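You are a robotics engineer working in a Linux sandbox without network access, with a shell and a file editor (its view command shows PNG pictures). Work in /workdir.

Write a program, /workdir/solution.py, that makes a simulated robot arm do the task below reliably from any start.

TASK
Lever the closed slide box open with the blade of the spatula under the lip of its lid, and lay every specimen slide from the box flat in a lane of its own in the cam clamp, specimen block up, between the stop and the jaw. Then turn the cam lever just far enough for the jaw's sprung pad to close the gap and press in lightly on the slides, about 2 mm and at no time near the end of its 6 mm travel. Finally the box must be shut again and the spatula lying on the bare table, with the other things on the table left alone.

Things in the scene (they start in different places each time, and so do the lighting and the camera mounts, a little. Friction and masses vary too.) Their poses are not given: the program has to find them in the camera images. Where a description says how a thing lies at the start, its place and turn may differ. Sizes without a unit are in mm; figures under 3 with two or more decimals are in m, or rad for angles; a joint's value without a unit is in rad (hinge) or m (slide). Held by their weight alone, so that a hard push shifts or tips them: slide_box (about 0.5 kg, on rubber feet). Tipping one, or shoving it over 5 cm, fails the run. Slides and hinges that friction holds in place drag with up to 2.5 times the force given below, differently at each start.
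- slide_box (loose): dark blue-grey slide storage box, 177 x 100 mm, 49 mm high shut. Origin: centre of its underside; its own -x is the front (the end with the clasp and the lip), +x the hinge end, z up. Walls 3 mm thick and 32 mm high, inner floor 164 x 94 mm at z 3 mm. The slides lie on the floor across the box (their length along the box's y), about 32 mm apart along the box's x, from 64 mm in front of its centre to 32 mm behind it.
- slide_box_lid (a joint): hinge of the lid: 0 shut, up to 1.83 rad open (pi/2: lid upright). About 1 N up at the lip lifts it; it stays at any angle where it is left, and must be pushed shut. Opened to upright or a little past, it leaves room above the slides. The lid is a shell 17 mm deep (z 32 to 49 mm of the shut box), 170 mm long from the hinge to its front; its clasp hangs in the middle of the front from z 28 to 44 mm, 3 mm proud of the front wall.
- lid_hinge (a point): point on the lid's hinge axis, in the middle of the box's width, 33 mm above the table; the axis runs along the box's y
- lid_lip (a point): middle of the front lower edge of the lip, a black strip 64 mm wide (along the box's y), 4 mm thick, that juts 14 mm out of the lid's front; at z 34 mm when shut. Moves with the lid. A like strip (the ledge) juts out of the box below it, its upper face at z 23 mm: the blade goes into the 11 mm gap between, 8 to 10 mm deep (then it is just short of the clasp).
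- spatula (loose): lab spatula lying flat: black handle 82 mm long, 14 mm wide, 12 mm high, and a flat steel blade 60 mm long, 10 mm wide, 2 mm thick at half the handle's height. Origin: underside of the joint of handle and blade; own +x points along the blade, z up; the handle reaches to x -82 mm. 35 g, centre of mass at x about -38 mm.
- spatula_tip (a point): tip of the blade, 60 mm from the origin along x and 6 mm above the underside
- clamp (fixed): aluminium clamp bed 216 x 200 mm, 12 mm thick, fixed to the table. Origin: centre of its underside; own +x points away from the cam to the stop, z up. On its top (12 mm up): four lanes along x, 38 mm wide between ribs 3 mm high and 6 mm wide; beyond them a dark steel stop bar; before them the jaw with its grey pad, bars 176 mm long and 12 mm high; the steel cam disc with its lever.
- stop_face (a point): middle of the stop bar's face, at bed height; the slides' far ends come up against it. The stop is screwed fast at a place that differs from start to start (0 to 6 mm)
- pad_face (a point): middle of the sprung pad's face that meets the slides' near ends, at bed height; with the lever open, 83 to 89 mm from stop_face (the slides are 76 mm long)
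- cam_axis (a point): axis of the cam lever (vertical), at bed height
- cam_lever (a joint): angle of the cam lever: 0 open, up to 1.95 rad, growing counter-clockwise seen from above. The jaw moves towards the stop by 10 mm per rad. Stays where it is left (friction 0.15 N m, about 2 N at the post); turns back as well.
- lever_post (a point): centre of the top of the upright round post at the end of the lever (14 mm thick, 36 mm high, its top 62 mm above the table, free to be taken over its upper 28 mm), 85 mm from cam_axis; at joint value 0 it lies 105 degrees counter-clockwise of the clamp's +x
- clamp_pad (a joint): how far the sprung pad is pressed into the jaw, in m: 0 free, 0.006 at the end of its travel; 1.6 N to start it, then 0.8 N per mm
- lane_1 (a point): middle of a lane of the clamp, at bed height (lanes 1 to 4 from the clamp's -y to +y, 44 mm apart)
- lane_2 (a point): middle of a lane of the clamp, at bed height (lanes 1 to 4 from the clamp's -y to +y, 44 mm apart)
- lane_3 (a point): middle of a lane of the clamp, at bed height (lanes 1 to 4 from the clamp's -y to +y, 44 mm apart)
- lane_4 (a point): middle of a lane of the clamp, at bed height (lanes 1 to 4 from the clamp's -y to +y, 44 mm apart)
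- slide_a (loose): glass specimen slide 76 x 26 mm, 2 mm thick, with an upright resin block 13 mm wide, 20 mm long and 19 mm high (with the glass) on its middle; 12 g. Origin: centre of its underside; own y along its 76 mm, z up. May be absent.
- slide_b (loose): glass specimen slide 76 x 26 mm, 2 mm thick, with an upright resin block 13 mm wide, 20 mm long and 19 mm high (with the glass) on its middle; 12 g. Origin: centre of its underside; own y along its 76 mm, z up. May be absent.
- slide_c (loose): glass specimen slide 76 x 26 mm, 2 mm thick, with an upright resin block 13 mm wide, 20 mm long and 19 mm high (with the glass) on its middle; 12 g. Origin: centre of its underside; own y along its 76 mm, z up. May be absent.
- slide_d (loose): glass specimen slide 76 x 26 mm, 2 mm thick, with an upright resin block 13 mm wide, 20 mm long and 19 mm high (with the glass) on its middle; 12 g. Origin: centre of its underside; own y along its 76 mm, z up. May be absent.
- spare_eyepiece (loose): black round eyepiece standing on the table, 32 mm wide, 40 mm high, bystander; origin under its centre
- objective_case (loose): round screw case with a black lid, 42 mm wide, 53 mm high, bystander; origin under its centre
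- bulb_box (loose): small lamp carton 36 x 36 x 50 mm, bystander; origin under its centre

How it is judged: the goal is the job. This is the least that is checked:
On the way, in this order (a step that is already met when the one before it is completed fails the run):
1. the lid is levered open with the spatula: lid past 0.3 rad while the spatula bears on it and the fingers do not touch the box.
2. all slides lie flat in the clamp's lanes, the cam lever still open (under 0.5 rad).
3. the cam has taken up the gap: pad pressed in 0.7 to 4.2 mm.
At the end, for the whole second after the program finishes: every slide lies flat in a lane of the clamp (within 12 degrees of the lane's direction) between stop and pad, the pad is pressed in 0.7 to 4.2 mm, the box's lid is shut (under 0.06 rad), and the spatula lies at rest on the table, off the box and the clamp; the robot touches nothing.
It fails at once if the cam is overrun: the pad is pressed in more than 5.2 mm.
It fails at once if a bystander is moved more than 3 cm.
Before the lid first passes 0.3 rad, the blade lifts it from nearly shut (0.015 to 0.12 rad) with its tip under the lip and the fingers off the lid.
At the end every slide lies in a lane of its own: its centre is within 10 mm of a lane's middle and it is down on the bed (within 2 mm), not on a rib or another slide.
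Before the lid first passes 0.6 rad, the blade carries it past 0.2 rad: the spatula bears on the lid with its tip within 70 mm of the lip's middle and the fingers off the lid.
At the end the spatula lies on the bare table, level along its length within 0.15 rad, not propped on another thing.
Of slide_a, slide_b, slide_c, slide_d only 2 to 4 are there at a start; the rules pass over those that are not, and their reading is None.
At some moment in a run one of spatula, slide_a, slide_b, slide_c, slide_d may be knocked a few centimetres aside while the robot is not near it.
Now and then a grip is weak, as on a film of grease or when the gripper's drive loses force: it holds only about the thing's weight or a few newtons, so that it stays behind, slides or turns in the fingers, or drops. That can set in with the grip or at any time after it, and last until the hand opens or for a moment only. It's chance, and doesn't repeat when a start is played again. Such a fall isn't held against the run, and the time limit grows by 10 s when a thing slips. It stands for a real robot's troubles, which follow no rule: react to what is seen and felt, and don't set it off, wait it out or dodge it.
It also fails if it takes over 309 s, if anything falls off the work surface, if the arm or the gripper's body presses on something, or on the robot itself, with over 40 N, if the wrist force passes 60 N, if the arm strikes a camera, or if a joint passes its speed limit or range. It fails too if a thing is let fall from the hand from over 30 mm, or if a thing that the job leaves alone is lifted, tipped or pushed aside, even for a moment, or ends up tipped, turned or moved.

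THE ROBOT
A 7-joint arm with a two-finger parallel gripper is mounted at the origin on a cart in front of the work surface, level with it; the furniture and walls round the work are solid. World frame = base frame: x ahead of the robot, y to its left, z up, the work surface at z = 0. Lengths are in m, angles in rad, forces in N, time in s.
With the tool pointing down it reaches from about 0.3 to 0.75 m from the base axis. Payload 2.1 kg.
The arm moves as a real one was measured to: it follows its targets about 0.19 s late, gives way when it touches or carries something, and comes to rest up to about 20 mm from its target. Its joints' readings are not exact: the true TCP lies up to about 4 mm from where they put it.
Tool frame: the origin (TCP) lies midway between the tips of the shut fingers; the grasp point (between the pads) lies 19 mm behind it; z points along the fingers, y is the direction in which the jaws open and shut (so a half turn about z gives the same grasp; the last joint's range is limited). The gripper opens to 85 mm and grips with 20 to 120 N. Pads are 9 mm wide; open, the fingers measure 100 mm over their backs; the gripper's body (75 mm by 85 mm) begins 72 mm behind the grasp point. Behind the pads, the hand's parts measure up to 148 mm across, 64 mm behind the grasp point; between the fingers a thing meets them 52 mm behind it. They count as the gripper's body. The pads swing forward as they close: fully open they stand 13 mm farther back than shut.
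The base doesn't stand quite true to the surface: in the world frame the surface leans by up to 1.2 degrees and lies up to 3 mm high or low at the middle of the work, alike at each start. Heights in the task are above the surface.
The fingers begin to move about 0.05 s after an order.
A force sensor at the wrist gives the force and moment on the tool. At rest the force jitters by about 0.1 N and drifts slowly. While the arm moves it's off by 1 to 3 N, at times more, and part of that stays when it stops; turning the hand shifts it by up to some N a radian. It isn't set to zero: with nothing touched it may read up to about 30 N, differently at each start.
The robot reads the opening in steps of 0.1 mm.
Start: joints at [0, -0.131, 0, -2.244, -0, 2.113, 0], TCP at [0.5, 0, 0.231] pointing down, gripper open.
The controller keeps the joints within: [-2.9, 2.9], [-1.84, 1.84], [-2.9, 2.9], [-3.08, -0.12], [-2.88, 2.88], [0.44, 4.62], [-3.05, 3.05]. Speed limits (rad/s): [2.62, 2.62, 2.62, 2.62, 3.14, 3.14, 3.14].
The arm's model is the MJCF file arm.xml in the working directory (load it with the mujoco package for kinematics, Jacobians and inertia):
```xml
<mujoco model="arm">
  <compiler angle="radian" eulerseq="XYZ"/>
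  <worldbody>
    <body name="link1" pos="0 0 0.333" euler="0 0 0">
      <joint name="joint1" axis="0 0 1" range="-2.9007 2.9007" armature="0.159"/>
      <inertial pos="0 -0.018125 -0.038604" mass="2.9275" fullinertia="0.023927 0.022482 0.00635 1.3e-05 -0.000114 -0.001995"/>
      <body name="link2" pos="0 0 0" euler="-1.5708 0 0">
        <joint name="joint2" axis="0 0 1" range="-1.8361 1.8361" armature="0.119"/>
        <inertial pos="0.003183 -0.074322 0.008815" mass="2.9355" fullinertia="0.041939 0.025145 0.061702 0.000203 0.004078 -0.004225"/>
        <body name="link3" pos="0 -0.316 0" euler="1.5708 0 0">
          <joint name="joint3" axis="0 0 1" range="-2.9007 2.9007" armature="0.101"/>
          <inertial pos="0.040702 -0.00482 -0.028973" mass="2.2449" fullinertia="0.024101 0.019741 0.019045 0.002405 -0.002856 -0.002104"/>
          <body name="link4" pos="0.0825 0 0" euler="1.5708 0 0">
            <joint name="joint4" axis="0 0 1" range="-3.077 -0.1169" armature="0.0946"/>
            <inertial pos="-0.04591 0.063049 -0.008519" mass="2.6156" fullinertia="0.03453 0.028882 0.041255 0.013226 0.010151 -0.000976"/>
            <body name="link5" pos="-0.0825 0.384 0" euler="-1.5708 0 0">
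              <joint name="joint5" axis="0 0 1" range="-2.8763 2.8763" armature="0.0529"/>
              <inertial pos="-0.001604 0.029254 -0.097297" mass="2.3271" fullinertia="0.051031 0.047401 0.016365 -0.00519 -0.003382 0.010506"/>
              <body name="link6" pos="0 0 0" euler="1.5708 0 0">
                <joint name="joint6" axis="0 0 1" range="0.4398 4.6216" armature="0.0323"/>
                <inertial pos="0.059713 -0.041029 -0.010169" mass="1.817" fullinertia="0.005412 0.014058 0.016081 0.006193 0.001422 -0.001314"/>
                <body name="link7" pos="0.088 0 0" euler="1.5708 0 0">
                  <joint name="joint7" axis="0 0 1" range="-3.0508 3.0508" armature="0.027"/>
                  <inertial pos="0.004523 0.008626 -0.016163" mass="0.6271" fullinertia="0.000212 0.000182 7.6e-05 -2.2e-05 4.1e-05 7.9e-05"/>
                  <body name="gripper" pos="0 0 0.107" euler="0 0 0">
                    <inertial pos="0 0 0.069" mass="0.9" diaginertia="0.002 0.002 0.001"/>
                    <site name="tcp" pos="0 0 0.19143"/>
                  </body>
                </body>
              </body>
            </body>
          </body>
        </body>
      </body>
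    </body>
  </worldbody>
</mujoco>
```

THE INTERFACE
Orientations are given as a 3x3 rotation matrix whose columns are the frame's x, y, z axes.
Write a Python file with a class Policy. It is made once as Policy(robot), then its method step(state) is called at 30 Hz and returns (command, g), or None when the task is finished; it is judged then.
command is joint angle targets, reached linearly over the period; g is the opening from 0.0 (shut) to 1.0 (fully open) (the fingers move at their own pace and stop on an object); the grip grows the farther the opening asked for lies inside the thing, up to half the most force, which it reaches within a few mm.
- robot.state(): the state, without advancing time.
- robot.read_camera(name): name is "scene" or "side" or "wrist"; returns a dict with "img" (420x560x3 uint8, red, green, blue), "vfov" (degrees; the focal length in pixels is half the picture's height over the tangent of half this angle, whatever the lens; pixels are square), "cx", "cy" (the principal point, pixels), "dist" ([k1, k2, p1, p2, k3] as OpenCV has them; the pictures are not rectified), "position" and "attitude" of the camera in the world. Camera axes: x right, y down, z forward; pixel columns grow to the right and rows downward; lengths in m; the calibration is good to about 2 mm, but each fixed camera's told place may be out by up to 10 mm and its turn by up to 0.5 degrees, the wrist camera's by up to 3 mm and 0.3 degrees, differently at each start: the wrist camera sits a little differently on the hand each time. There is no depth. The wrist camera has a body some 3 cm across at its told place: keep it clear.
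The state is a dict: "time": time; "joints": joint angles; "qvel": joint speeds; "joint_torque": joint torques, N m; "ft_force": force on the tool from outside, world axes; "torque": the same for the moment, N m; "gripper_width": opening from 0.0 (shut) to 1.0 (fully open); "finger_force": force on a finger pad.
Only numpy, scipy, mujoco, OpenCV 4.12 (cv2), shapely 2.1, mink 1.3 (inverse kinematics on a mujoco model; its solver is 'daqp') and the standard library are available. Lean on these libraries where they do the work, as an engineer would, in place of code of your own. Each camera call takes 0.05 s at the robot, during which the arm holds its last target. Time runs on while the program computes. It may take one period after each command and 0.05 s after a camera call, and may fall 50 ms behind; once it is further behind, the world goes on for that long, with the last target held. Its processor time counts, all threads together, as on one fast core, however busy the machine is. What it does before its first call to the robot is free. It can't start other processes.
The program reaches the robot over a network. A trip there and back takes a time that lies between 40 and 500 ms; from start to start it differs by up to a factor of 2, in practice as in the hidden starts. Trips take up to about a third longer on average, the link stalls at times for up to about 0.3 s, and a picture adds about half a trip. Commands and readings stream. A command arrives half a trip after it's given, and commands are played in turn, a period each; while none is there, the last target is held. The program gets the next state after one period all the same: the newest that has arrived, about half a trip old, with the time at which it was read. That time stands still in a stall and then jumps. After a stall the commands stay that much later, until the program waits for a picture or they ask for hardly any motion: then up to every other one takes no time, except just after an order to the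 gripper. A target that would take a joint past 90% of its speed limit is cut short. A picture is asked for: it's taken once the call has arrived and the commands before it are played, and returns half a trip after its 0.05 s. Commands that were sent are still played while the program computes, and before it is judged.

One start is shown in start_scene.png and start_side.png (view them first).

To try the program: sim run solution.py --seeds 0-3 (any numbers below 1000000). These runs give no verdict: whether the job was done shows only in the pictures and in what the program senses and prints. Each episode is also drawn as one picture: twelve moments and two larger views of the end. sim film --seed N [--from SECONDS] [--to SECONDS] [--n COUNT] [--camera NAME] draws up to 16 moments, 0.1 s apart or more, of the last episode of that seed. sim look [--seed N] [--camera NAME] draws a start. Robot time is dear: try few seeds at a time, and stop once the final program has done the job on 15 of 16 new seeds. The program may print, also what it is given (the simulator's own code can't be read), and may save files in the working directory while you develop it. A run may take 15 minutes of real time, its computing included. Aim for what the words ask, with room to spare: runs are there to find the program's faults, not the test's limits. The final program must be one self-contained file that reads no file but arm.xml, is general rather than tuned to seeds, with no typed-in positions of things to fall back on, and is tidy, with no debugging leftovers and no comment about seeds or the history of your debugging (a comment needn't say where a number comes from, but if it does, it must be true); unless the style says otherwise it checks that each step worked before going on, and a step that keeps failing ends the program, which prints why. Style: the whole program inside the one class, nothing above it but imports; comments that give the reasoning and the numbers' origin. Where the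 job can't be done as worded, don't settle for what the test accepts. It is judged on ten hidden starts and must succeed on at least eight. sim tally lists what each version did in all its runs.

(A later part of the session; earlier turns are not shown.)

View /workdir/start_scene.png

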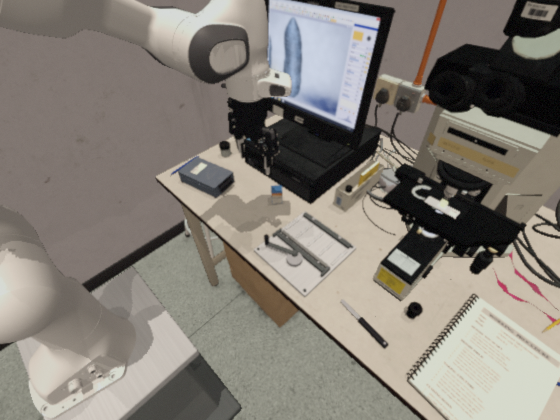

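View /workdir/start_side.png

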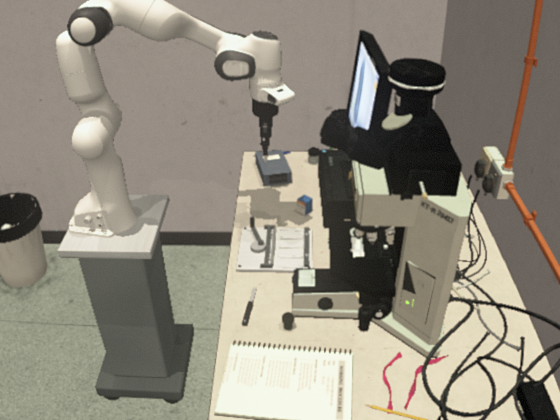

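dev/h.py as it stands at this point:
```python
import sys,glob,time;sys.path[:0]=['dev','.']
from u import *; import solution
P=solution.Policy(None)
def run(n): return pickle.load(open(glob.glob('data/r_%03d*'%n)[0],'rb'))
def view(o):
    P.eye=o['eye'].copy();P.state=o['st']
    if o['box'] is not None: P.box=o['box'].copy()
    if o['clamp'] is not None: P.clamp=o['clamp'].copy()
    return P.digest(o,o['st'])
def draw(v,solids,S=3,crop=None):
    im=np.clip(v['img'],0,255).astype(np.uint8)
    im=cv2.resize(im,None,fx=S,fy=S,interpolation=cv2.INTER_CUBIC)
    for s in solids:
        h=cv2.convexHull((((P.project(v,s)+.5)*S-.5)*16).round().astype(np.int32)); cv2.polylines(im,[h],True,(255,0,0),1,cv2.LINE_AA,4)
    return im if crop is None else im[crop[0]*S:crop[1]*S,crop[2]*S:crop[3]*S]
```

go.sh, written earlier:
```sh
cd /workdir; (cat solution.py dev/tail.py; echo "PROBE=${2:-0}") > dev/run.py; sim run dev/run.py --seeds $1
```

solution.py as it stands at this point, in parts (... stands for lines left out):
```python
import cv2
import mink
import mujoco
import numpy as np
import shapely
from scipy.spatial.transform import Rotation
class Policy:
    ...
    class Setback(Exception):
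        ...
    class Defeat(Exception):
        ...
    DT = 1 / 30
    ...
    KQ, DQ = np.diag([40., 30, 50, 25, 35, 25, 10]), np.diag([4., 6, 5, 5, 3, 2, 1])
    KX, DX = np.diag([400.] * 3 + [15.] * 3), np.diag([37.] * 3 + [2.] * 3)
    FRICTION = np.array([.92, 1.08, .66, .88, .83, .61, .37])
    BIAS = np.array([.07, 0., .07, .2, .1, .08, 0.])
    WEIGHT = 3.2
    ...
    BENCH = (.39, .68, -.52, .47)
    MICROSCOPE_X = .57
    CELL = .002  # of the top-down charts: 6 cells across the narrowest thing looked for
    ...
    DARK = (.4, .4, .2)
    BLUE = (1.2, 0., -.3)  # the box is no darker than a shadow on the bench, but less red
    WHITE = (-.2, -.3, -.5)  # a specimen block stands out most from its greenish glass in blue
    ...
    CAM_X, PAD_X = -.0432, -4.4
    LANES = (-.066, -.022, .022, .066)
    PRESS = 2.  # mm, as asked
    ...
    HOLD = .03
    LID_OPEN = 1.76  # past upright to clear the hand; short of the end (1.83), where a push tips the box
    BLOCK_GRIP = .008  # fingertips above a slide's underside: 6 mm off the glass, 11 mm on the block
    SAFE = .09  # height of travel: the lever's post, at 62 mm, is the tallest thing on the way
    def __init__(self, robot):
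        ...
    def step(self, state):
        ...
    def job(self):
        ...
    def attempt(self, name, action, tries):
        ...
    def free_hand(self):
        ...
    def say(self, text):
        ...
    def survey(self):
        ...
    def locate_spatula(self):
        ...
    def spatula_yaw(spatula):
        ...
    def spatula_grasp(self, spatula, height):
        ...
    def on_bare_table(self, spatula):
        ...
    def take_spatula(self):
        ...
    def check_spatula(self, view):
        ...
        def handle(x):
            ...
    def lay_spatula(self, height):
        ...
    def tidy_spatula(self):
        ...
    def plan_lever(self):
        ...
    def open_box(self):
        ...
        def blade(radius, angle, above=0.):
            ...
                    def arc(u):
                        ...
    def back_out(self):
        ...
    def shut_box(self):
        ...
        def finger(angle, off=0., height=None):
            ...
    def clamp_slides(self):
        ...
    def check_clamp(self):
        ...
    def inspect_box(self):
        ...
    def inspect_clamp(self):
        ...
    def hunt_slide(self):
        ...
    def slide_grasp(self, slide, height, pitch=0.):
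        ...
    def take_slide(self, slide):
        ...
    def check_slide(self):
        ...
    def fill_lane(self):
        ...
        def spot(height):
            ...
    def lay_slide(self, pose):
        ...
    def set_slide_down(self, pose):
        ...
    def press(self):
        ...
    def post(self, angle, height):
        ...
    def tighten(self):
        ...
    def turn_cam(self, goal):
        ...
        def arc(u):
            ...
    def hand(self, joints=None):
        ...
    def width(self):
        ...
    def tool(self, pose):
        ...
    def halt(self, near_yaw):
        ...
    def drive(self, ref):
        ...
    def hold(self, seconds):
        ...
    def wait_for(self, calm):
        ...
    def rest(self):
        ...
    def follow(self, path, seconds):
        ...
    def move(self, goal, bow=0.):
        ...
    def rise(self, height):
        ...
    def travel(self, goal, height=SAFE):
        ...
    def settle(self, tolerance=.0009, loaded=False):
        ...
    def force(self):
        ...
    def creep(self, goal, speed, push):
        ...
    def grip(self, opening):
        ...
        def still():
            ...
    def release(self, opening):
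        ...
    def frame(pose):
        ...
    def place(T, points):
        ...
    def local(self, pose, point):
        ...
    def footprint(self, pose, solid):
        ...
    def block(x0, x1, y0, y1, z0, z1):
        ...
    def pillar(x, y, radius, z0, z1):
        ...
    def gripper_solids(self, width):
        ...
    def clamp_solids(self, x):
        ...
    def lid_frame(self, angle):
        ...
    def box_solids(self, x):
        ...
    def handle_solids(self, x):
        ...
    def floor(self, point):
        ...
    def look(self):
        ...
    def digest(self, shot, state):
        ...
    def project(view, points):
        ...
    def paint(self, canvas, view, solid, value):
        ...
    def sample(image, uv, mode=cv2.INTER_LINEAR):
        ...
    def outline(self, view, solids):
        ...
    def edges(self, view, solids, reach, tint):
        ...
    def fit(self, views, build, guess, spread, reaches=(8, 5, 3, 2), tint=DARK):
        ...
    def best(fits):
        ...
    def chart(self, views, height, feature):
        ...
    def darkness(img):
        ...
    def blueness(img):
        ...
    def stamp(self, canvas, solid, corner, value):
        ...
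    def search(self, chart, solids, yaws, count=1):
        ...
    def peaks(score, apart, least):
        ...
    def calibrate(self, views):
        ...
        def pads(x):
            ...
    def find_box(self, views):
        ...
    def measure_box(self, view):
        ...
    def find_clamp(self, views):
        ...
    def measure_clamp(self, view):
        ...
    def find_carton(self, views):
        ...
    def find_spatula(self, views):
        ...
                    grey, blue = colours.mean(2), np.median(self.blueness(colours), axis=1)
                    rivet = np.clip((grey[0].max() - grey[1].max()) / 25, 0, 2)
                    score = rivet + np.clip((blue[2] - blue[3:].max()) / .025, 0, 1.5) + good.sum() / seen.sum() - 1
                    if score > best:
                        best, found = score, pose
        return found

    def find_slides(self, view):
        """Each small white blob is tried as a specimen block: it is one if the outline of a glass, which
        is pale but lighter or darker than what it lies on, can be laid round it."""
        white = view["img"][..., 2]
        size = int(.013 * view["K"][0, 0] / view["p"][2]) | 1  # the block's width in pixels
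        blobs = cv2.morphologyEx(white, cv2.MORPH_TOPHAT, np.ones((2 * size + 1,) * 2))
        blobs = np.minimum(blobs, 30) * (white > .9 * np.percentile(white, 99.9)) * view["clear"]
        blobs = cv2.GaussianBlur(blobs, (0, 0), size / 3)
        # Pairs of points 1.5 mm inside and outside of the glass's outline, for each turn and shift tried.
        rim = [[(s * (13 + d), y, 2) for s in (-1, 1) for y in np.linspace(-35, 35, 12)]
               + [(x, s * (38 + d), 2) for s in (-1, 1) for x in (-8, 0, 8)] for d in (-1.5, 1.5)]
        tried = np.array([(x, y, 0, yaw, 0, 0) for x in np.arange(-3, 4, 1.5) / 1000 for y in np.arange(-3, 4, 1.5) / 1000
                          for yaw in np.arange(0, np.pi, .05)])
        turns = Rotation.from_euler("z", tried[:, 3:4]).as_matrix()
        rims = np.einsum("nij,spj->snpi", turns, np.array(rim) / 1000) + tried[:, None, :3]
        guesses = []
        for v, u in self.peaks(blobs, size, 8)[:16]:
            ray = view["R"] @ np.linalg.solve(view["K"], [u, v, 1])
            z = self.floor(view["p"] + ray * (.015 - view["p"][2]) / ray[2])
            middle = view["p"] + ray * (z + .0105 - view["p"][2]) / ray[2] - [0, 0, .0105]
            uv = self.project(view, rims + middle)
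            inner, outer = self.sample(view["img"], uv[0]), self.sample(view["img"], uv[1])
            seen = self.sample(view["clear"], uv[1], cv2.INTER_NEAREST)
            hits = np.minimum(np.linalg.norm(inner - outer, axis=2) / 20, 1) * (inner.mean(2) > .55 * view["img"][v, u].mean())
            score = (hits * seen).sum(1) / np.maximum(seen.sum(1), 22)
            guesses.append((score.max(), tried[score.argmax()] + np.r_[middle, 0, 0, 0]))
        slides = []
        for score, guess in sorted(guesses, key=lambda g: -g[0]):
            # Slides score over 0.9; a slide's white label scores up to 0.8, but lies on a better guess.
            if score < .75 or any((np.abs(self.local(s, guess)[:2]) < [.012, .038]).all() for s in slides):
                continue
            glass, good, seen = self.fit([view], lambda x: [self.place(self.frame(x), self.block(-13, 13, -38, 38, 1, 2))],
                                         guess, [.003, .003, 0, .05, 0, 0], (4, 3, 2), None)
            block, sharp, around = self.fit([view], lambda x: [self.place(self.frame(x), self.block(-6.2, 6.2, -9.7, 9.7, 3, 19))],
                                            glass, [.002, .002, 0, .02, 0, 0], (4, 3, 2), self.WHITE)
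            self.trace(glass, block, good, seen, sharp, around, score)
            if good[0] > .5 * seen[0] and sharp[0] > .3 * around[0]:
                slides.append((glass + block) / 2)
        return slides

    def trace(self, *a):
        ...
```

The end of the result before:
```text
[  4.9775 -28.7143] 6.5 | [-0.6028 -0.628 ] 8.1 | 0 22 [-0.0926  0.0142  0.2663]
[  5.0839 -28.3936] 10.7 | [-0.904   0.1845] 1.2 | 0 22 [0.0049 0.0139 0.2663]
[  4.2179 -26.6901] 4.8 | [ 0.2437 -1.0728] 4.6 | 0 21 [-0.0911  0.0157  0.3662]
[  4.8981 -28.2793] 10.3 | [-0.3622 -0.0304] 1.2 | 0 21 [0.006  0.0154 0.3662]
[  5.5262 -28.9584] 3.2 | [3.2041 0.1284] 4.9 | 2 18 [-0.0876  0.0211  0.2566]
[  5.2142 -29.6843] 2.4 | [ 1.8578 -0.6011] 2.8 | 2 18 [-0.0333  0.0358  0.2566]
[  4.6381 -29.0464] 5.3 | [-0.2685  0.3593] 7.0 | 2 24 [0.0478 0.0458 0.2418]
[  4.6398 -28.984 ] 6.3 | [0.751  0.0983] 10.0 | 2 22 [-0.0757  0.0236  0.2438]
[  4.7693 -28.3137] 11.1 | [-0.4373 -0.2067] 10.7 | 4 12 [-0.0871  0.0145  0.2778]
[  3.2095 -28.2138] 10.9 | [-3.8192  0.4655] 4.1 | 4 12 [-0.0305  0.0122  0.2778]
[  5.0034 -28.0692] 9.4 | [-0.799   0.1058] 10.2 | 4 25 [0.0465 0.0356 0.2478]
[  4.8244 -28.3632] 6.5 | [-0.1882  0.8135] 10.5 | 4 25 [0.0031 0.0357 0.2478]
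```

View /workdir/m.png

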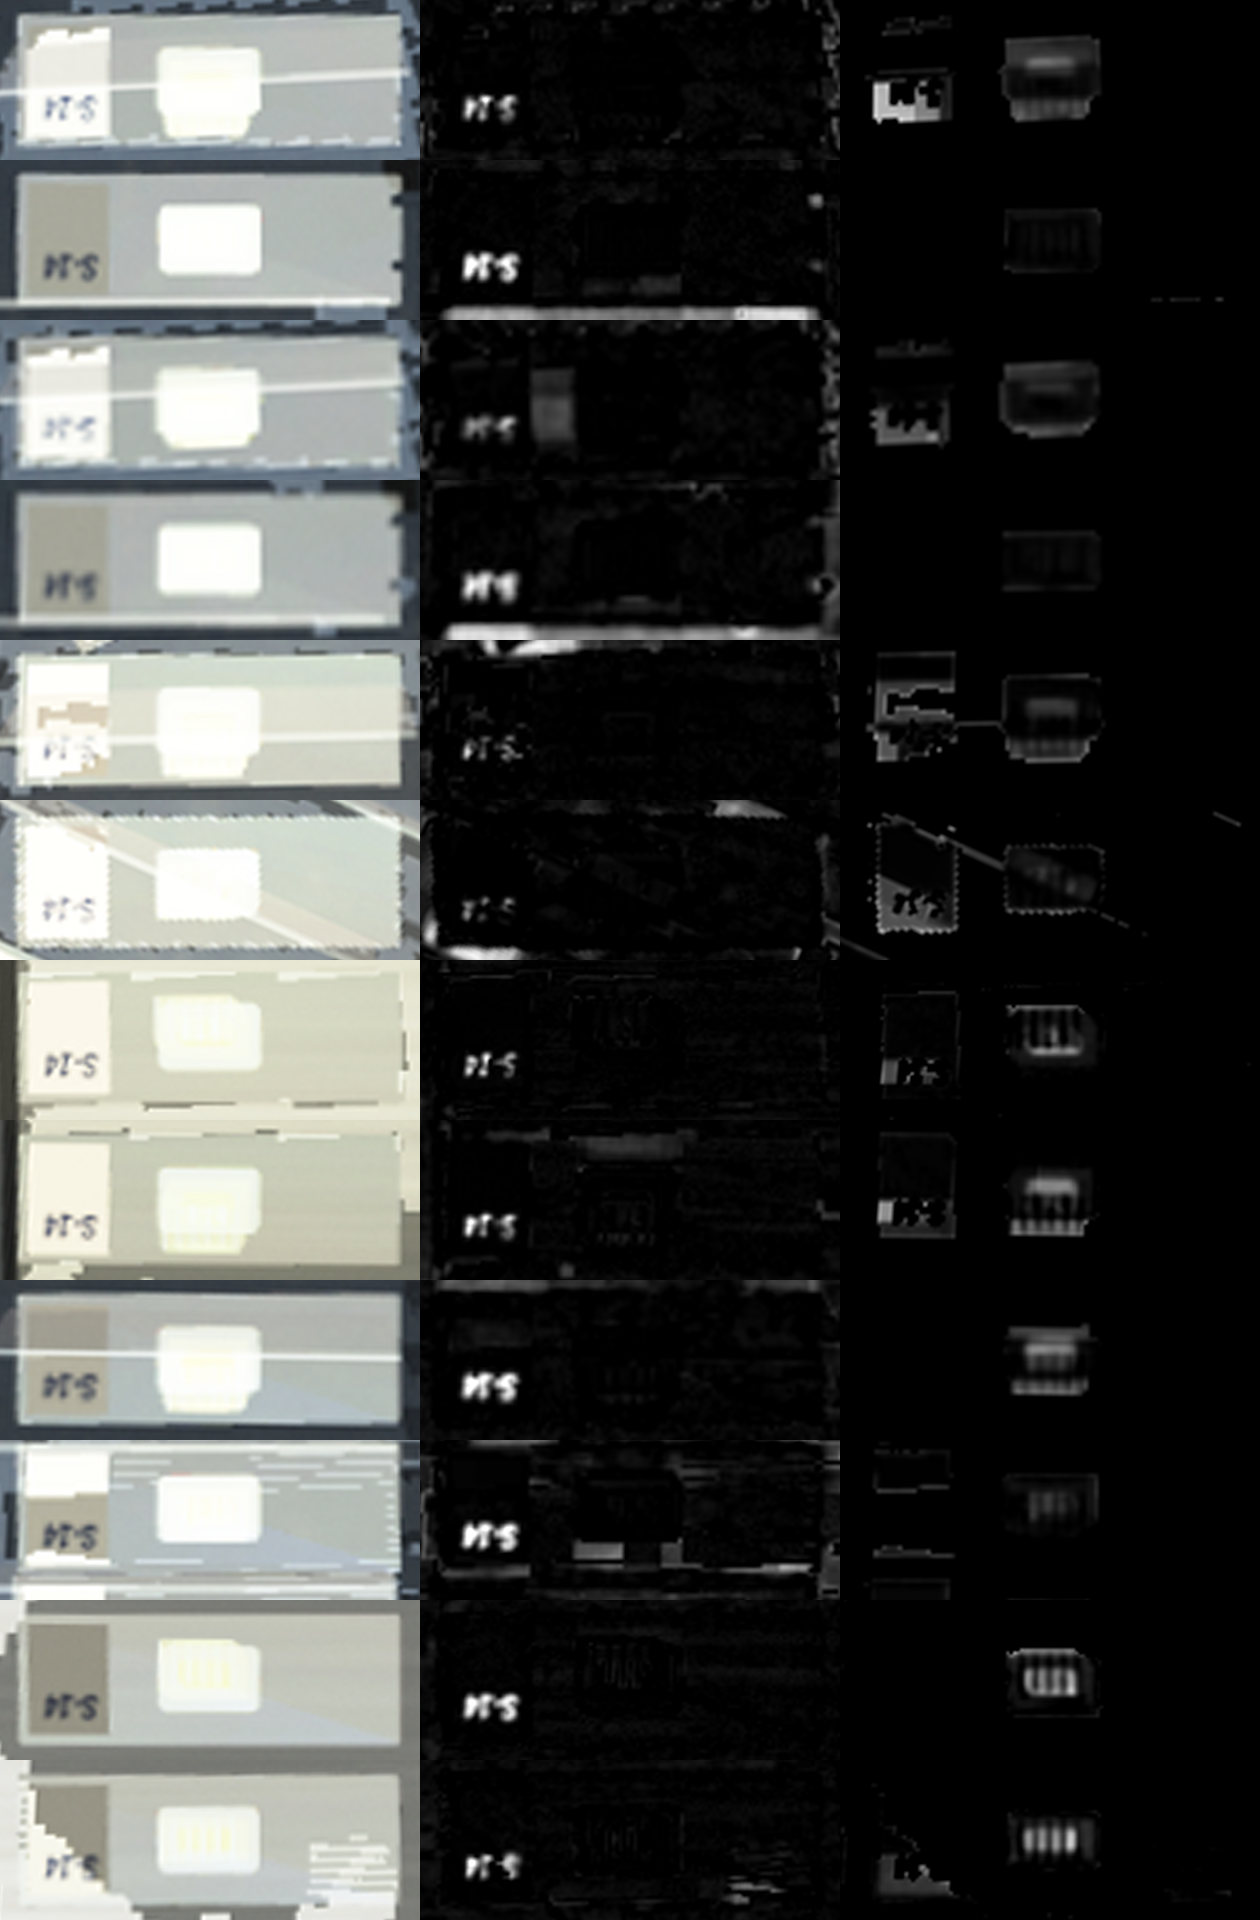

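```bash
cd /workdir; python - <<'E'
s=open('solution.py').read()
def rep(a,b):
    global s
    assert s.count(a)==1,(s.count(a),a); s=s.replace(a,b)
i=s.index("    def find_slides(self, view):")
s=s[:i]+'''    def rate_slides(self, view, ink, poses):
        """How well a slide at each pose explains the picture, 0 to 1. No one sign is enough: the outline of
        the glass is faint on the lit bed, the label's writing in the glare of the box."""
        rim = [[(s * (13 + d), y, 2) for s in (-1, 1) for y in np.linspace(-34, 34, 9)]
               + [(x, s * (38 + d), 2) for s in (-1, 1) for x in (-8, 0, 8)] for d in (-1.2, 1.2)]
        groups = [*rim,
                  [(4.8 + x, -28.3 + y, 2) for x in (-1.5, 0, 1.5) for y in (-4.5, -3, -1.5, 1.5, 3, 4.5)],  # the writing
                  [(4.8 + x, -28.3 + y, 2) for x, y in ((-5, -4), (-5, 0), (-5, 4), (-9, 0), (5, -3), (5, 3), (0, 8), (0, -8))],
                  [(x, y, 19) for x in (-4.5, 0, 4.5) for y in (-8, 0, 8)],  # the block's top
                  [(x, y, 10) for x in (-5, 0, 5) for y in (-14, 14)]]
        x, y, z = np.vstack(groups).T / 1000
        cos, sin = np.cos(poses[:, 3:4]), np.sin(poses[:, 3:4])
        uv = self.project(view, np.stack(np.broadcast_arrays(cos * x - sin * y, sin * x + cos * y, z), -1) + poses[:, None, :3])
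        cuts = np.cumsum([len(g) for g in groups])[:-1]
        inner, outer, _, _, top, beside = np.split(self.sample(view["img"], uv), cuts, axis=1)
        _, _, writing, blank, _, _ = np.split(self.sample(ink, uv), cuts, axis=1)
        seen = self.sample(view["clear"], uv[:, :cuts[0]], cv2.INTER_NEAREST)
        pale = inner[..., 1] > .55 * view["white"]
        outline = (np.tanh(np.linalg.norm(inner - outer, axis=2) / 25) * pale * seen).sum(1) / np.maximum(seen.sum(1), 16)
        label = np.tanh(np.maximum(writing.mean(1) - 1.5 * blank.mean(1), 0) / 4)
        block = np.tanh(np.maximum(top[..., 1].mean(1, keepdims=True) - beside[..., 1], 0) / 15).mean(1)
        white = np.clip((top[..., 1] / view["white"] - .9) / .07, 0, 1).mean(1)
        return white * (outline + label + block) / 3

    def find_slides(self, view):
        """Slides are tried at every turn about each white blob, as its block, and each blue one, as its writing."""
        img, small = view["img"], np.ones((9, 9))
        view["white"] = np.percentile(img[..., 1], 99.9)
        blue = cv2.GaussianBlur(img[..., 2] - img[..., :2].mean(2), (0, 0), .7)
        ink = np.minimum(cv2.morphologyEx(blue, cv2.MORPH_TOPHAT, small),
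                         cv2.morphologyEx(img.mean(2), cv2.MORPH_BLACKHAT, small) / 3) * view["clear"]
        size = int(.013 * view["K"][0, 0] / view["p"][2]) | 1  # the block's width in pixels
        green = cv2.GaussianBlur(img[..., 1], (0, 0), 1.5)
        blobs = np.minimum(cv2.morphologyEx(green, cv2.MORPH_TOPHAT, np.ones((2 * size + 1,) * 2)), 30)
        blobs = cv2.GaussianBlur(blobs * (green > .95 * view["white"]) * view["clear"], (0, 0), size / 3)
        marks = cv2.GaussianBlur(np.minimum(ink, 12) * (green > .4 * view["white"]), (0, 0), size / 6)
        steps = np.array([(x, y, 0, yaw, 0, 0) for x in (-1, 0, 1) for y in (-1, 0, 1) for yaw in (-1, 0, 1)])
        turns = np.arange(0, 2 * np.pi, .08)
        guesses = []
        for cells, (x, y, z) in ((self.peaks(blobs, size, 6), (0, 0, .0105)), (self.peaks(marks, size, 2), (.0048, -.0283, .002))):
            for v, u in cells[:24]:
                ray = view["R"] @ np.linalg.solve(view["K"], [u, v, 1])
                floor = self.floor(view["p"] + ray * (z + .005 - view["p"][2]) / ray[2])
                p = view["p"] + ray * (floor + z - view["p"][2]) / ray[2]
                poses = np.c_[p[0] - x * np.cos(turns) + y * np.sin(turns), p[1] - x * np.sin(turns) - y * np.cos(turns),
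                              floor + 0 * turns, turns, np.zeros((len(turns), 2))]
                poses = (poses[:, None] + steps[1::3] * .002).reshape(-1, 6)
                for stride in (1, 1, .5, .5, .25, 0):  # uphill in shrinking steps
                    score = self.rate_slides(view, ink, poses)
                    best = poses[score.argmax()]
                    if score.max() < .3:
                        break
                    poses = best + steps * [.001, .001, 0, .03, 0, 0] * stride
                guesses.append((score.max(), best))
        slides = []
        for score, guess in sorted(guesses, key=lambda g: -g[0]):
            # A white label can pass for a block, but it lies on the glass of a better guess.
            if not any((np.abs(self.local(s, guess)[:2]) < [.014, .04]).all() for s in slides):
                self.trace(score, guess)
                if score > .62:
                    slides.append(guess)
        return slides

    def trace(self, *a):
        pass
'''
open('solution.py','w').write(s)
E
cat > dev/t6.py <<'E'
from h import *
def tr(s,g):
    if s>.4:
        a=P.local(P.clamp,g)[:2]*1e3;b=P.local(P.box,g)[:2]*1e3
        print(' [%.2f %s %.1f %.1f %.0f]'%((s,'c',*a,np.degrees(g[3]-P.clamp[3])%360) if np.abs(a).max()<200 else (s,'b',*b,np.degrees(g[3]-P.box[3])%360)),end='')
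P.trace=tr
for n,ids in eval(sys.argv[1]):
    pics=run(n)[1]
    for i in ids:
        if i>=len(pics):break
        o=pics[i];v=view(o)
        if o.get('held')=='spatula':continue
        if o.get('held'): P.paint(v["clear"], v, P.place(v["hand"], P.block(-16, 16, -42, 42, -12, 12)), 0)
        t=time.process_time();print(n,i,end=' ');P.find_slides(v);print(' %.2fs'%(time.process_time()-t))
E
OMP_NUM_THREADS=1 OPENBLAS_NUM_THREADS=1 python dev/t6.py '(0,[21,22,23,24]),(2,[17,18,22,23,24,25,27,28]),(4,range(11,42))'
```

```text
0 21  [0.99 b -63.8 1.4 0] [0.98 b -32.9 1.4 358] [0.80 b 30.3 -3.3 4] 0.32s
0 22  [1.00 b -61.8 2.6 358] [0.98 b -32.1 3.0 359] [0.81 b 33.2 -1.3 0] 0.21s
0 23  [1.00 b -62.3 2.7 1] [0.98 b -32.1 2.6 358] [0.73 b 29.2 -2.4 9] 0.13s
0 24  [0.88 b -63.1 3.9 3] [0.85 b -31.2 4.5 359] [0.69 b 31.9 -0.8 6] 0.21s
2 17  [0.44 c 73.4 71.7 53] [0.40 c 73.4 76.6 55] 0.30s
2 18  [0.82 b -11.8 1.0 25] [0.72 b 30.3 -2.1 1] 0.18s
2 22  [0.82 c 44.6 -71.5 99] 0.20s
2 23  [0.82 b -11.9 1.0 25] 0.13s
2 24  [0.83 c 44.2 -65.6 88] 0.18s
2 25  [0.73 c 45.4 -65.0 88] 0.20s
2 27  [0.77 c 44.1 -65.6 90] 0.17s
2 28  [0.70 b -9.5 0.1 38] [0.42 b 160.0 95.8 302] [0.42 b 161.1 92.8 296] 0.32s
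4 11  [0.48 b -677.6 -200.5 260] [0.40 b -710.9 -191.8 328] 0.29s
4 12  [0.98 b -50.7 10.2 1] [0.97 b -25.8 4.5 360] [0.90 b -0.3 4.4 5] [0.85 b 30.6 4.1 9] 0.29s
4 13  0.10s
4 14  0.04s
4 15  [0.88 c 37.4 -63.1 90] 0.12s
4 16  [0.97 b -25.5 5.0 0] [0.90 b 0.1 4.0 5] [0.85 b 33.2 5.0 1] 0.20s
4 17  [0.86 c 37.7 -62.6 90] 0.12s
4 18  [0.93 c 37.5 -63.4 91] 0.09s
4 19  [0.95 c 37.4 -20.9 90] [0.87 c 37.4 -63.1 90] 0.26s
4 20  [0.88 b 0.6 4.0 6] [0.84 b 33.0 4.8 1] 0.18s
4 21  [0.96 c 37.6 -21.0 88] [0.86 c 37.7 -62.8 91] 0.19s
4 22  [0.99 c 38.6 -62.2 90] [0.95 c 38.0 -21.4 89] 0.11s
4 23  [0.95 c 37.4 -21.0 89] [0.89 c 37.1 21.5 90] [0.86 c 37.4 -63.4 91] 0.28s
4 24  [0.85 b 33.1 4.6 1] 0.16s
4 25  [0.92 c 37.5 -20.8 87] [0.88 c 37.5 -62.5 90] [0.86 c 37.3 22.0 94] 0.20s
4 26  [0.99 c 38.7 -19.8 89] [0.92 c 37.9 23.8 90] [0.86 c 37.8 -61.9 89] [0.44 c 69.5 64.1 73] 0.18s
4 27  [0.95 c 36.9 -21.3 88] [0.86 c 37.3 -63.6 91] [0.84 c 36.8 66.0 89] [0.84 c 36.6 21.3 93] 0.25s
4 28  [0.97 c 38.2 24.4 90] [0.91 c 37.8 65.7 91] [0.52 c 69.0 81.6 98] 0.23s
4 29  [0.93 c 37.5 -20.7 89] [0.86 c 37.4 -62.4 90] [0.85 c 37.0 22.1 91] 0.19s
4 30  [0.99 c 38.7 -20.0 89] [0.86 c 38.3 -59.8 84] [0.85 c 38.4 22.5 95] 0.19s
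4 31  [0.95 c 36.9 -21.7 89] [0.87 c 37.3 -63.4 91] [0.86 c 37.1 21.1 91] [0.80 c 37.1 66.0 89] 0.29s
4 32  [0.92 c 38.9 23.5 90] [0.85 c 39.1 65.7 91] [0.85 c 38.5 -19.3 84] [0.47 c 68.8 84.5 92] [0.43 c 41.0 87.8 49] 0.31s
4 33  [0.95 c 36.9 -20.7 88] [0.86 c 37.2 22.0 92] [0.83 c 37.4 -62.7 89] [0.81 c 39.6 67.4 92] 0.28s
4 34  [0.83 c 39.8 -58.9 78] [0.74 c 40.2 23.9 87] [0.71 c 41.7 66.0 90] [0.65 c 39.9 -17.4 79] [0.60 c 72.0 80.8 98] [0.48 c 70.4 88.2 85] [0.40 c 9.8 85.7 19] 0.45s
4 35  [0.94 c 37.5 -20.6 90] [0.84 c 37.3 -61.9 87] [0.83 c 36.4 22.2 93] [0.78 c 39.5 67.5 91] 0.27s
4 36  [0.93 c 38.3 23.4 91] [0.86 c 40.8 65.7 91] [0.80 c 39.7 -20.5 89] [0.53 c 70.3 80.7 97] 0.33s
4 37  [0.91 c 37.7 -20.9 88] [0.84 c 37.4 -62.2 88] [0.84 c 37.3 22.2 92] 0.18s
4 38  [0.99 c 38.7 -19.7 88] [0.91 c 37.9 23.8 89] [0.88 c 38.3 -60.2 86] [0.46 c 69.9 64.7 71] 0.18s
4 39  [0.94 c 37.2 -21.6 88] [0.87 c 37.3 -63.1 90] [0.86 c 37.1 21.1 91] [0.83 c 37.5 68.2 90] 0.24s
4 40  [0.93 c 38.1 23.8 91] [0.86 c 38.3 65.9 91] [0.85 c 37.6 -19.8 85] 0.29s
4 41  [0.95 c 37.5 -20.5 90] [0.87 c 37.3 -62.3 90] [0.87 c 37.1 22.4 93] [0.82 c 37.1 67.5 90] 0.25s
```

```bash
cd /workdir && cat -n solution.py | sed -n 1,430p
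```

```bash
cd /workdir && cat -n solution.py | sed -n 430,900p
```

```bash
cd /workdir && cat dev/tail.py dev/h.py dev/t6.py dev/go.sh dev/sheet.py dev/lg.py; ls data pics; sim tally
```

```text
     1	import cv2
     2	import mink
     3	import mujoco
     4	import numpy as np
     5	import shapely
     6	from scipy.spatial.transform import Rotation
     7	
     8	
     9	class Policy:
    10	    """Opens the slide box with the spatula, clamps its slides and tidies up.
    11	
    12	    The job is one generator: every `yield` is one control period. All things are found with the
    13	    wrist camera, by laying the outlines of simple solids on the edges in its pictures; heights that
    14	    matter are found by touch. A step that goes wrong raises Setback and is tried again.
    15	
    16	    Lengths are in m, except in block() and pillar() and for the gripper's opening, the stop and the
    17	    pad, which are in mm as in the task. A pose is (x, y, z, yaw, pitch, roll). The box's pose is
    18	    followed by its lid's angle, the clamp's by its lever's angle, the stop's place and the pad's travel.
    19	    """
    20	
    21	    class Setback(Exception):
    22	        """A step did not work; another try may."""
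    23	
    24	    class Defeat(Exception):
    25	        """A step keeps failing."""
    26	
    27	    DT = 1 / 30
    28	
    29	    # The arm's servo, identified from logged targets, angles and torques: a spring and damper at each
    30	    # joint (KQ, DQ) and at the flange (KX, DX), dry friction and a constant torque at each joint (N m),
    31	    # and a weight at the hand (N) that the arm does not make up for.
    32	    KQ, DQ = np.diag([40., 30, 50, 25, 35, 25, 10]), np.diag([4., 6, 5, 5, 3, 2, 1])
    33	    KX, DX = np.diag([400.] * 3 + [15.] * 3), np.diag([37.] * 3 + [2.] * 3)
    34	    FRICTION = np.array([.92, 1.08, .66, .88, .83, .61, .37])
    35	    BIAS = np.array([.07, 0., .07, .2, .1, .08, 0.])
    36	    WEIGHT = 3.2
    37	
    38	    # The furniture, read off the start pictures: the free strip of the bench (x from its front edge to
    39	    # the computer, y from the notebook to its end) and the front of the microscope's foot.
    40	    BENCH = (.39, .68, -.52, .47)
    41	    MICROSCOPE_X = .57
    42	    CELL = .002  # of the top-down charts: 6 cells across the narrowest thing looked for
    43	
    44	    # Weights of red, green and blue that make a thing darker than what is around it.
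    45	    DARK = (.4, .4, .2)
    46	    BLUE = (1.2, 0., -.3)  # the box is no darker than a shadow on the bench, but less red
    47	    WHITE = (-.2, -.3, -.5)  # a specimen block stands out most from its greenish glass in blue
    48	
    49	    # The clamp's x of the cam's axis (m) and of the free pad's face at lever angle 0 (mm), measured
    50	    # in wrist pictures from several sides.
    51	    CAM_X, PAD_X = -.0432, -4.4
    52	    LANES = (-.066, -.022, .022, .066)
    53	    PRESS = 2.  # mm, as asked
    54	
    55	    # The spatula is held this far behind its blade: near its centre of mass (38 mm), a little in front
    56	    # of it to shorten the lever that the lid has on the pads.
    57	    HOLD = .03
    58	    LID_OPEN = 1.76  # past upright to clear the hand; short of the end (1.83), where a push tips the box
    59	    BLOCK_GRIP = .008  # fingertips above a slide's underside: 6 mm off the glass, 11 mm on the block
    60	    SAFE = .09  # height of travel: the lever's post, at 62 mm, is the tallest thing on the way
    61	
    62	    def __init__(self, robot):
    63	        cv2.setNumThreads(1)  # the time of all threads counts
    64	        self.robot = robot
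    65	        self.model = mujoco.MjModel.from_xml_path("arm.xml")
    66	        self.data = mujoco.MjData(self.model)
    67	        self.config = mink.Configuration(self.model)
    68	        self.limits = [mink.ConfigurationLimit(self.model, min_distance_from_limits=.04)]
    69	        self.reach = mink.FrameTask("tcp", "site", position_cost=1., orientation_cost=.3)
    70	        self.elbow = mink.PostureTask(self.model, cost=[0, 0, .05, 0, 0, 0, 0])  # keeps the elbow up
    71	        self.elbow.set_target(np.zeros(7))
    72	        self.friction = np.outer([-1, 0, 1], self.FRICTION)  # going back, at rest, going forward
    73	        self.opening = 85.
    74	        self.lags = [.3]
    75	        self.eye = np.zeros(3)
    76	        self.held = None
    77	        self.home = None
    78	        self.slide_count = 0
    79	        self.script = None
    80	
    81	    def step(self, state):
    82	        self.state = state
    83	        if self.script is None:
    84	            self.felt = np.array(state["ft_force"])
    85	            self.halt(0.)
    86	            self.script = self.job()
    87	        try:
    88	            next(self.script)
    89	        except StopIteration:
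    90	            return None
    91	        return self.command, self.opening / 85
    92	
    93	    # ---------------------------------------------------------------------------------------- the job
    94	
    95	    def job(self):
    96	        try:
    97	            yield from self.attempt("finding the things", self.survey, 2)
    98	            yield from self.attempt("opening the box", self.open_box, 5)
    99	            yield from self.attempt("laying the spatula down", self.tidy_spatula, 3)
   100	            yield from self.attempt("clamping the slides", self.clamp_slides, 7)
   101	            yield from self.attempt("shutting the box", self.shut_box, 3)
   102	            # Things may have been knocked while the hand was elsewhere.
   103	            yield from self.attempt("checking the spatula", self.tidy_spatula, 3)
   104	            yield from self.attempt("checking the clamp", self.check_clamp, 3)
   105	            self.say("done")
   106	        except self.Defeat as why:
   107	            self.say(f"giving up: {why}")
   108	
   109	    def attempt(self, name, action, tries):
   110	        """Runs an action until it works; after a setback the hand is emptied and raised."""
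   111	        for left in range(tries, -1, -1):
   112	            try:
   113	                if left < tries:
   114	                    yield from self.free_hand()
   115	                if left:
   116	                    return (yield from action())
   117	            except self.Setback as why:
   118	                reason = why
   119	                self.say(f"{name}: {why}")
   120	        raise self.Defeat(f"{name} failed {tries} times, last because {reason}")
   121	
   122	    def free_hand(self):
   123	        if self.held == "spatula" and self.width() > 6:
   124	            yield from self.lay_spatula(.16)  # high, as it may hang askew
   125	        elif self.held == "slide" and self.width() > 6:
   126	            yield from self.lay_slide(self.slide_origin)
   127	        elif self.held:
   128	            yield from self.release(34)
   129	        yield from self.rise(self.SAFE)
   130	
   131	    def say(self, text):
   132	        print(f"{self.state['time']:6.1f} s  {text}")
   133	
   134	    def survey(self):
   135	        """Four pictures along the bench, each covering some 280 mm of it, the spatula's end last."""
   136	        views = []
   137	        yield from self.grip(85)
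   138	        for p in ([.52, .26, .22], [.52, .03, .22], [.52, -.17, .22], [.46, -.40, .2]):
   139	            yield from self.move([*p, -np.pi / 2, 0, 0])
   140	            views.append((yield from self.look()))
   141	        self.calibrate(views)
   142	        self.box = self.find_box(views)
   143	        self.clamp = self.find_clamp(views)
   144	        self.carton = self.find_carton(views)
   145	        self.spatula = self.spatula_start = self.find_spatula(views)
   146	        if self.spatula is None:
   147	            raise self.Setback("the spatula is not to be seen")
   148	
   149	    # ------------------------------------------------------------------------------------ the spatula
   150	
   151	    def locate_spatula(self):
   152	        """Looks straight down on the handle where it last lay; if it is gone, along the whole bench."""
   153	        for lost in (False, True):
   154	            if lost:
   155	                views = []
   156	                for y in (self.box[1] - .14, -.03, -.2, -.4):
   157	                    yield from self.travel([.48, y, .2, -np.pi / 2, 0, 0])
   158	                    views.append((yield from self.look()))
   159	                found = self.find_spatula(views)
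   160	                if found is None:
   161	                    break
   162	                self.spatula = found
   163	            p = self.place(self.frame(self.spatula), [-.1, 0, .1])  # the camera is 76 mm nearer the blade
   164	            yield from self.travel([*p, self.spatula_yaw(self.spatula), 0, 0])
   165	            view = yield from self.look()
   166	            found = self.find_spatula([view])
   167	            if found is not None:
   168	                self.spatula = found
   169	                return view
   170	        raise self.Setback("the spatula is not to be seen")
   171	
   172	    @staticmethod
   173	    def spatula_yaw(spatula):
   174	        """The hand's yaw that has the blade under the camera, within the last joint's range."""
   175	        bearing = np.arctan2(spatula[1], spatula[0])
   176	        return bearing + np.clip((spatula[3] - bearing) % (2 * np.pi) - np.pi, -2.95, 2.95)
   177	
   178	    def spatula_grasp(self, spatula, height):
   179	        """The hand's pose on the handle. Its knuckles stand out some 70 mm, 85 mm above the fingertips,
   180	        so near the microscope it leans away from it."""
   181	        p, yaw = self.place(self.frame(spatula), [-self.HOLD, 0, height]), self.spatula_yaw(spatula)
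   182	        lean = np.clip((p[0] + .075 - self.MICROSCOPE_X) * 6, 0, .35) * (p[1] < -.25)
   183	        return np.r_[p + [0, 0, .014 * lean], yaw, 0, -lean * np.sin(yaw)]
   184	
   185	    def on_bare_table(self, spatula):
   186	        ends = self.place(self.frame(spatula), [[-.082, 0, 0], [.06, 0, 0]])[:, :2]
   187	        others = (self.footprint(self.clamp, self.block(-108, 108, -100, 100, 0, 0))
   188	                  | self.footprint(self.box, self.block(-99, 89, -50, 50, 0, 0)))
   189	        # Half the handle's width and 3 mm from the others; the handle not on the notebook.
   190	        return shapely.LineString(ends).distance(others) > .01 and ends[:, 1].min() > self.BENCH[2]
   191	
   192	    def take_spatula(self):
   193	        self.opening = 27
   194	        view = yield from self.locate_spatula()
   195	        spatula, bare = self.spatula, self.on_bare_table(self.spatula)
   196	        yield from self.travel(self.spatula_grasp(spatula, .02 if bare else .04))
   197	        yield from self.settle()
   198	        # The handle is too small to tell its distance, so the fingertips feel for the table beside it.
   199	        touch = yield from self.creep(self.spatula_grasp(spatula, -.012)[:3], .015, 1.5)
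   200	        if touch is None:
   201	            raise self.Setback("no table was felt beside the spatula")
   202	        spatula[2] = touch[2] - .021 * abs(self.ref[5])  # leaning, one finger is lower than the TCP
   203	        if bare:
   204	            spatula = self.fit([view], self.handle_solids, spatula, [.005, .005, 0, .05, 0, 0])[0]
   205	        if self.home is None:
   206	            self.home = spatula.copy() if bare else self.spatula_start.copy()
   207	        yield from self.move(self.spatula_grasp(spatula, .002))
   208	        yield from self.settle()
   209	        self.held = "spatula"
   210	        yield from self.grip(0)
   211	        # The pads centre and square the handle, so it is enough to know how far along and how deep it sits.
   212	        middle = self.place(np.linalg.inv(self.hand()), self.place(self.frame(spatula), [-self.HOLD, 0, .006]))
   213	        self.tip = np.array([middle[0] - self.HOLD - .06, 0, middle[2]])
   214	        yield from self.rise(self.SAFE)
   215	        return bare
   216	
   217	    def check_spatula(self, view):
   218	        """Finds the front of the handle in the hand, and from it the tip."""
   219	        if self.width() < 6:
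   220	            raise self.Setback("the spatula is not in the hand")
   221	        if self.state["finger_force"] < 25:  # a sound grip reads 60 N
   222	            raise self.Setback("the grip on the spatula is too weak to lever with")
   223	
   224	        def handle(x):
   225	            return [self.place(view["hand"], self.block(60.5, 141.5, -6.6, 6.6, -5.5, 5.5) + x)]
   226	        tip, good, seen = self.fit([view], handle, self.tip, [.003, .001, 0])
   227	        if good.sum() < .4 * seen.sum() or abs(tip[0] - self.tip[0]) > .003:
   228	            raise self.Setback("the spatula has moved in the fingers")
   229	        self.tip[0] = tip[0]
   230	
   231	    def lay_spatula(self, height):
   232	        """Puts the spatula back where it first lay, which is known to be bare."""
   233	        down = self.spatula_grasp(self.home, .002)
   234	        yield from self.travel([*down[:2], height, *down[3:]], height)
   235	        self.spatula = self.home.copy()
   236	        if self.width() > 6:
   237	            # A spatula that has turned in the fingers meets the table early, with one end.
   238	            yield from self.move(self.spatula_grasp(self.home, height - .08))
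   239	            yield from self.settle()
   240	            touch = yield from self.creep(down[:3] - [0, 0, .01], .02, 1.5)
   241	            if touch is not None and touch[2] > down[2] + .004:
   242	                yield from self.grip(13)  # 1 mm inside the handle: loose enough to swing level
   243	                yield from self.creep(down[:3], .02, 6)
   244	        yield from self.release(27)
   245	        yield from self.rise(self.SAFE)
   246	
   247	    def tidy_spatula(self):
   248	        if self.held:
   249	            yield from self.lay_spatula(.1)
   250	        yield from self.locate_spatula()
   251	        if not self.on_bare_table(self.spatula):
   252	            yield from self.take_spatula()
   253	            raise self.Setback("the spatula was not on the bare table")
   254	
   255	    # ---------------------------------------------------------------------------------------- the lid
   256	
   257	    def plan_lever(self):
   258	        """Where along the lip, and how much askew, the blade goes in: as squarely as it can while handle
   259	        and fingers keep 15 mm from the carton and the lever's post, and the knuckles from the computer."""
   260	        things = shapely.Point(self.carton).buffer(.026) | shapely.Point(self.post(self.clamp[6], 0)[:2]).buffer(.007)
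   261	        plans = []
   262	        for offset in np.linspace(-.02, .02, 9):
   263	            for skew in np.linspace(-.6, .6, 25):
   264	                T = self.frame(self.box) @ self.frame([-.09, offset, 0, skew, 0, 0])
   265	                tip, tail, front, back = self.place(T, [[x, 0, 0] for x in (0, -.17, -.09, -.118)])[:, :2]
   266	                swept = shapely.LineString([tip, tail]).buffer(.007) | shapely.LineString([front, back]).buffer(.022)
   267	                room = min(swept.distance(things), self.BENCH[1] - .07 - max(front[0], back[0]))
   268	                plans.append((100 * max(.015 - room, 0) + abs(skew) + 5 * abs(offset), offset, skew))
   269	        return min(plans)[1:]
   270	
   271	    def open_box(self):
   272	        self.opening = 27
   273	        if self.box[6] > self.LID_OPEN - .13:
   274	            return
   275	        if not (yield from self.take_spatula()):
   276	            raise self.Setback("the spatula did not lie flat, so it is laid down and taken afresh")
   277	        self.check_spatula((yield from self.look()))
   278	        offset, skew = self.plan_lever()
   279	        error = np.zeros(3)
   280	
   281	        def blade(radius, angle, above=0.):
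   282	            """The hand's pose that puts the tip of the level blade at a place given about the hinge."""
   283	            turn = [self.box[3] + skew - np.pi, 0, 0]
   284	            tip = self.place(self.frame(self.box) @ self.lid_frame(angle), [-radius, offset, above])
   285	            return np.r_[tip + error - self.tool([0, 0, 0, *turn])[:3, :3] @ self.tip, turn]
   286	
   287	        # The lip's edge is 184 mm from the hinge, its faces 1 and 5 mm above it; the ledge is 10 mm below.
   288	        # 9 mm deep; a skewed blade leads with a corner, so its middle stays a little farther out.
   289	        inside, outside = .175 + .0025 * abs(np.sin(skew)), .196
   290	        angle = self.box[6]
   291	        yield from self.travel(blade(outside, angle, .025), self.SAFE + .01)
   292	        view = yield from self.look()
   293	        self.check_spatula(view)
   294	        angle = self.measure_box(view)
   295	        if angle < .1:
   296	            # Touching the top of the lip tells the blade's height, however the spatula sits in the hand.
   297	            yield from self.move(blade(inside + .003, angle, .014))
   298	            yield from self.settle()
   299	            touch = yield from self.creep(blade(inside + .003, 0, -.002)[:3], .008, 1.2)
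   300	            if touch is None:
   301	                raise self.Setback("the blade did not feel the lip")
   302	            error[2] = touch[2] - blade(inside + .003, 0, .005)[2]  # the blade gives about 1 mm
   303	            if abs(error[2]) > .007:
   304	                raise self.Setback("the blade does not sit level")
   305	            angle, below = 0., -.0045
   306	            yield from self.move(blade(inside + .003, 0, .012))
   307	            yield from self.move(blade(outside, 0, .012))
   308	        else:
   309	            below = -.012
   310	        yield from self.move(blade(outside, angle, below))
   311	        yield from self.settle()
   312	        try:
   313	            if (yield from self.creep(blade(inside, angle, below)[:3], .02, 3)) is not None:
   314	                raise self.Setback("the blade struck the box")
   315	            yield from self.settle()
   316	            angle += below / inside
   317	            # The lid is looked at on the way, so that a spatula that gives way is not turned far.
   318	            for goal in (.21, .45, 1., self.LID_OPEN):
   319	                if goal > angle + .1:
   320	                    def arc(u):
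   321	                        a = angle + (goal - angle) * u
   322	                        return blade(inside + .002 * max(a, 0), a)  # 3 mm farther from the clasp by the end
   323	                    yield from self.follow(arc, 1.2 + 1.5 * (goal - angle))
   324	                    angle = goal
   325	                    if self.measure_box((yield from self.look())) < goal - .13:
   326	                        raise self.Setback(f"the lid stayed at {self.box[6]:.2f} rad, the blade went to {goal:.2f}")
   327	        except self.Setback:
   328	            yield from self.back_out()
   329	            raise
   330	        yield from self.back_out()
   331	        self.say(f"lid open at {self.box[6]:.2f} rad")
   332	
   333	    def back_out(self):
   334	        """Draws the blade 28 mm back along itself, clear of the lip."""
   335	        yield from self.move(self.ref + np.r_[self.tool(self.ref)[:3, 0] * .028, 0, 0, 0])
   336	
   337	    def shut_box(self):
   338	        """The shut fingers get behind the lid, near its end, and follow it down."""
   339	        self.opening = 0
   340	
   341	        def finger(angle, off=0., height=None):
   342	            T = self.frame(self.box)
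   343	            p = self.place(T @ self.lid_frame(angle), [-.152, .025, .016 + off]) + T[:3, 0] * .0045
   344	            # Behind the lid the arm is nearly stretched: there the fingers point outward for more reach.
   345	            lean, bearing = np.clip((np.hypot(*p[:2]) - .69) * 4, 0, .4), np.arctan2(p[1], p[0]) - self.box[3]
   346	            return np.r_[p[:2], height or p[2], self.box[3], -lean * np.cos(bearing), lean * np.sin(bearing)]
   347	
   348	        over = .25  # the lip of the upright lid is 217 mm high
   349	        yield from self.travel([*self.place(self.frame(self.box), [-.06, .025, over]), self.box[3], 0, 0])
   350	        yield from self.move(finger(self.box[6], .02, over))
   351	        start = self.measure_box((yield from self.look()))
   352	        yield from self.move(finger(start, .02, over))
   353	        yield from self.move(finger(start, .02))
   354	        yield from self.follow(lambda u: finger(start + (.05 - start) * u, .02 * max(1 - 8 * u, 0)), 1.5 + 1.8 * start)
   355	        yield from self.creep(finger(0, -.012)[:3], .015, 5)  # twice the 2.5 N that the hinge may drag with
   356	        yield from self.rise(self.SAFE)
   357	        yield from self.move([*self.place(self.frame(self.box), [.04, 0, .15]), self.box[3], 0, 0])
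   358	        if self.measure_box((yield from self.look())) > .035:
   359	            raise self.Setback(f"the lid is still at {self.box[6]:.2f} rad")
   360	        self.say(f"lid shut at {self.box[6]:.3f} rad")
   361	
   362	    # ------------------------------------------------------------------------------------- the slides
   363	
   364	    def clamp_slides(self):
   365	        """Moves slides until the box is empty and all lie in lanes, then turns the cam."""
   366	        for _ in range(10):
   367	            lanes, astray = (yield from self.inspect_clamp()) if self.slide_count else ({}, [])
   368	            if astray and self.clamp[6] > .4:
   369	                yield from self.turn_cam(.15)
   370	                continue
   371	            if not astray and self.box[6] > 1:
   372	                astray = yield from self.inspect_box()
   373	                self.slide_count = max(self.slide_count, len(lanes) + len(astray), 2)
   374	            if not astray and len(lanes) < self.slide_count:
   375	                astray = yield from self.hunt_slide()
   376	            if not astray:
   377	                return (yield from self.tighten())
   378	            yield from self.take_slide(astray[0])
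   379	            yield from self.fill_lane()
   380	        raise self.Setback("the slides do not stay in their lanes")
   381	
   382	    def check_clamp(self):
   383	        lanes, astray = yield from self.inspect_clamp()
   384	        if astray or len(lanes) < self.slide_count or abs(self.press() - self.PRESS) > .8:
   385	            yield from self.clamp_slides()
   386	
   387	    def inspect_box(self):
   388	        """The slides in the box, the frontmost first. The camera is on the side away from the lid."""
   389	        self.opening = 85  # the fingers out of the picture
   390	        yield from self.travel([*self.place(self.frame(self.box), [.025, 0, .11]), self.box[3], 0, 0])
   391	        slides = self.find_slides((yield from self.look()))
   392	        return sorted(slides, key=lambda s: self.local(self.box, s)[0])
   393	
   394	    def inspect_clamp(self):
   395	        """Measures the clamp from straight above the pad; returns the slides by lane, and those astray."""
   396	        yield from self.travel([*self.place(self.frame(self.clamp), [.02, .062, self.SAFE]), self.clamp[3] + np.pi / 2, 0, 0])
   397	        view = yield from self.look()
   398	        if self.held:
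   399	            self.paint(view["clear"], view, self.place(view["hand"], self.block(-16, 16, -42, 42, -12, 12)), 0)
   400	        self.measure_clamp(view)
   401	        lanes, astray = {}, []
   402	        for slide in self.find_slides(view):
   403	            x, y, _ = self.local(self.clamp, slide)
   404	            lane = int(np.argmin(np.abs(y - np.array(self.LANES))))
   405	            skew = abs(np.cos(slide[3] - self.clamp[3]))
   406	            pad, stop = self.PAD_X + 10 * self.clamp[6] - max(self.press(), 0), self.clamp[7]
   407	            # A slide has 6 mm to either rib, which run 32 mm each way; 1.5 mm is allowed for the camera.
   408	            if (abs(y - self.LANES[lane]) + .032 * skew < .0065 and lane not in lanes
   409	                    and pad - 1.5 < 1000 * x - 38 and 1000 * x + 38 < stop + 1.5):
   410	                lanes[lane] = slide
   411	            else:
   412	                astray.append(slide)
   413	        return lanes, astray
   414	
   415	    def hunt_slide(self):
   416	        """Looks for a dropped or knocked slide, from the box's front to beyond the clamp."""
   417	        self.opening = 85
   418	        for y in np.linspace(self.box[1] - .03, self.clamp[1] - .06, 4):
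   419	            yield from self.travel([.53, y, .14, np.pi / 2, 0, 0])
   420	            slides = [s for s in self.find_slides((yield from self.look()))
   421	                      if (np.abs(self.local(self.clamp, s)[:2] - [.04, 0]) > [.012, .075]).any()]
   422	            if slides:
   423	                return slides
   424	        raise self.Setback("a slide is missing")
   425	
   426	    def slide_grasp(self, slide, height, pitch=0.):
   427	        """The jaws shut along the slide, on the block's ends: that centres it in the direction in which the
   428	        lane is tight. Of the two ways round, the one that keeps the last joint well within its range."""
   429	        middle = np.arctan2(slide[1], slide[0]) + 1.1
   430	        yaw = middle + (slide[3] - middle + np.pi / 2) % np.pi - np.pi / 2
```

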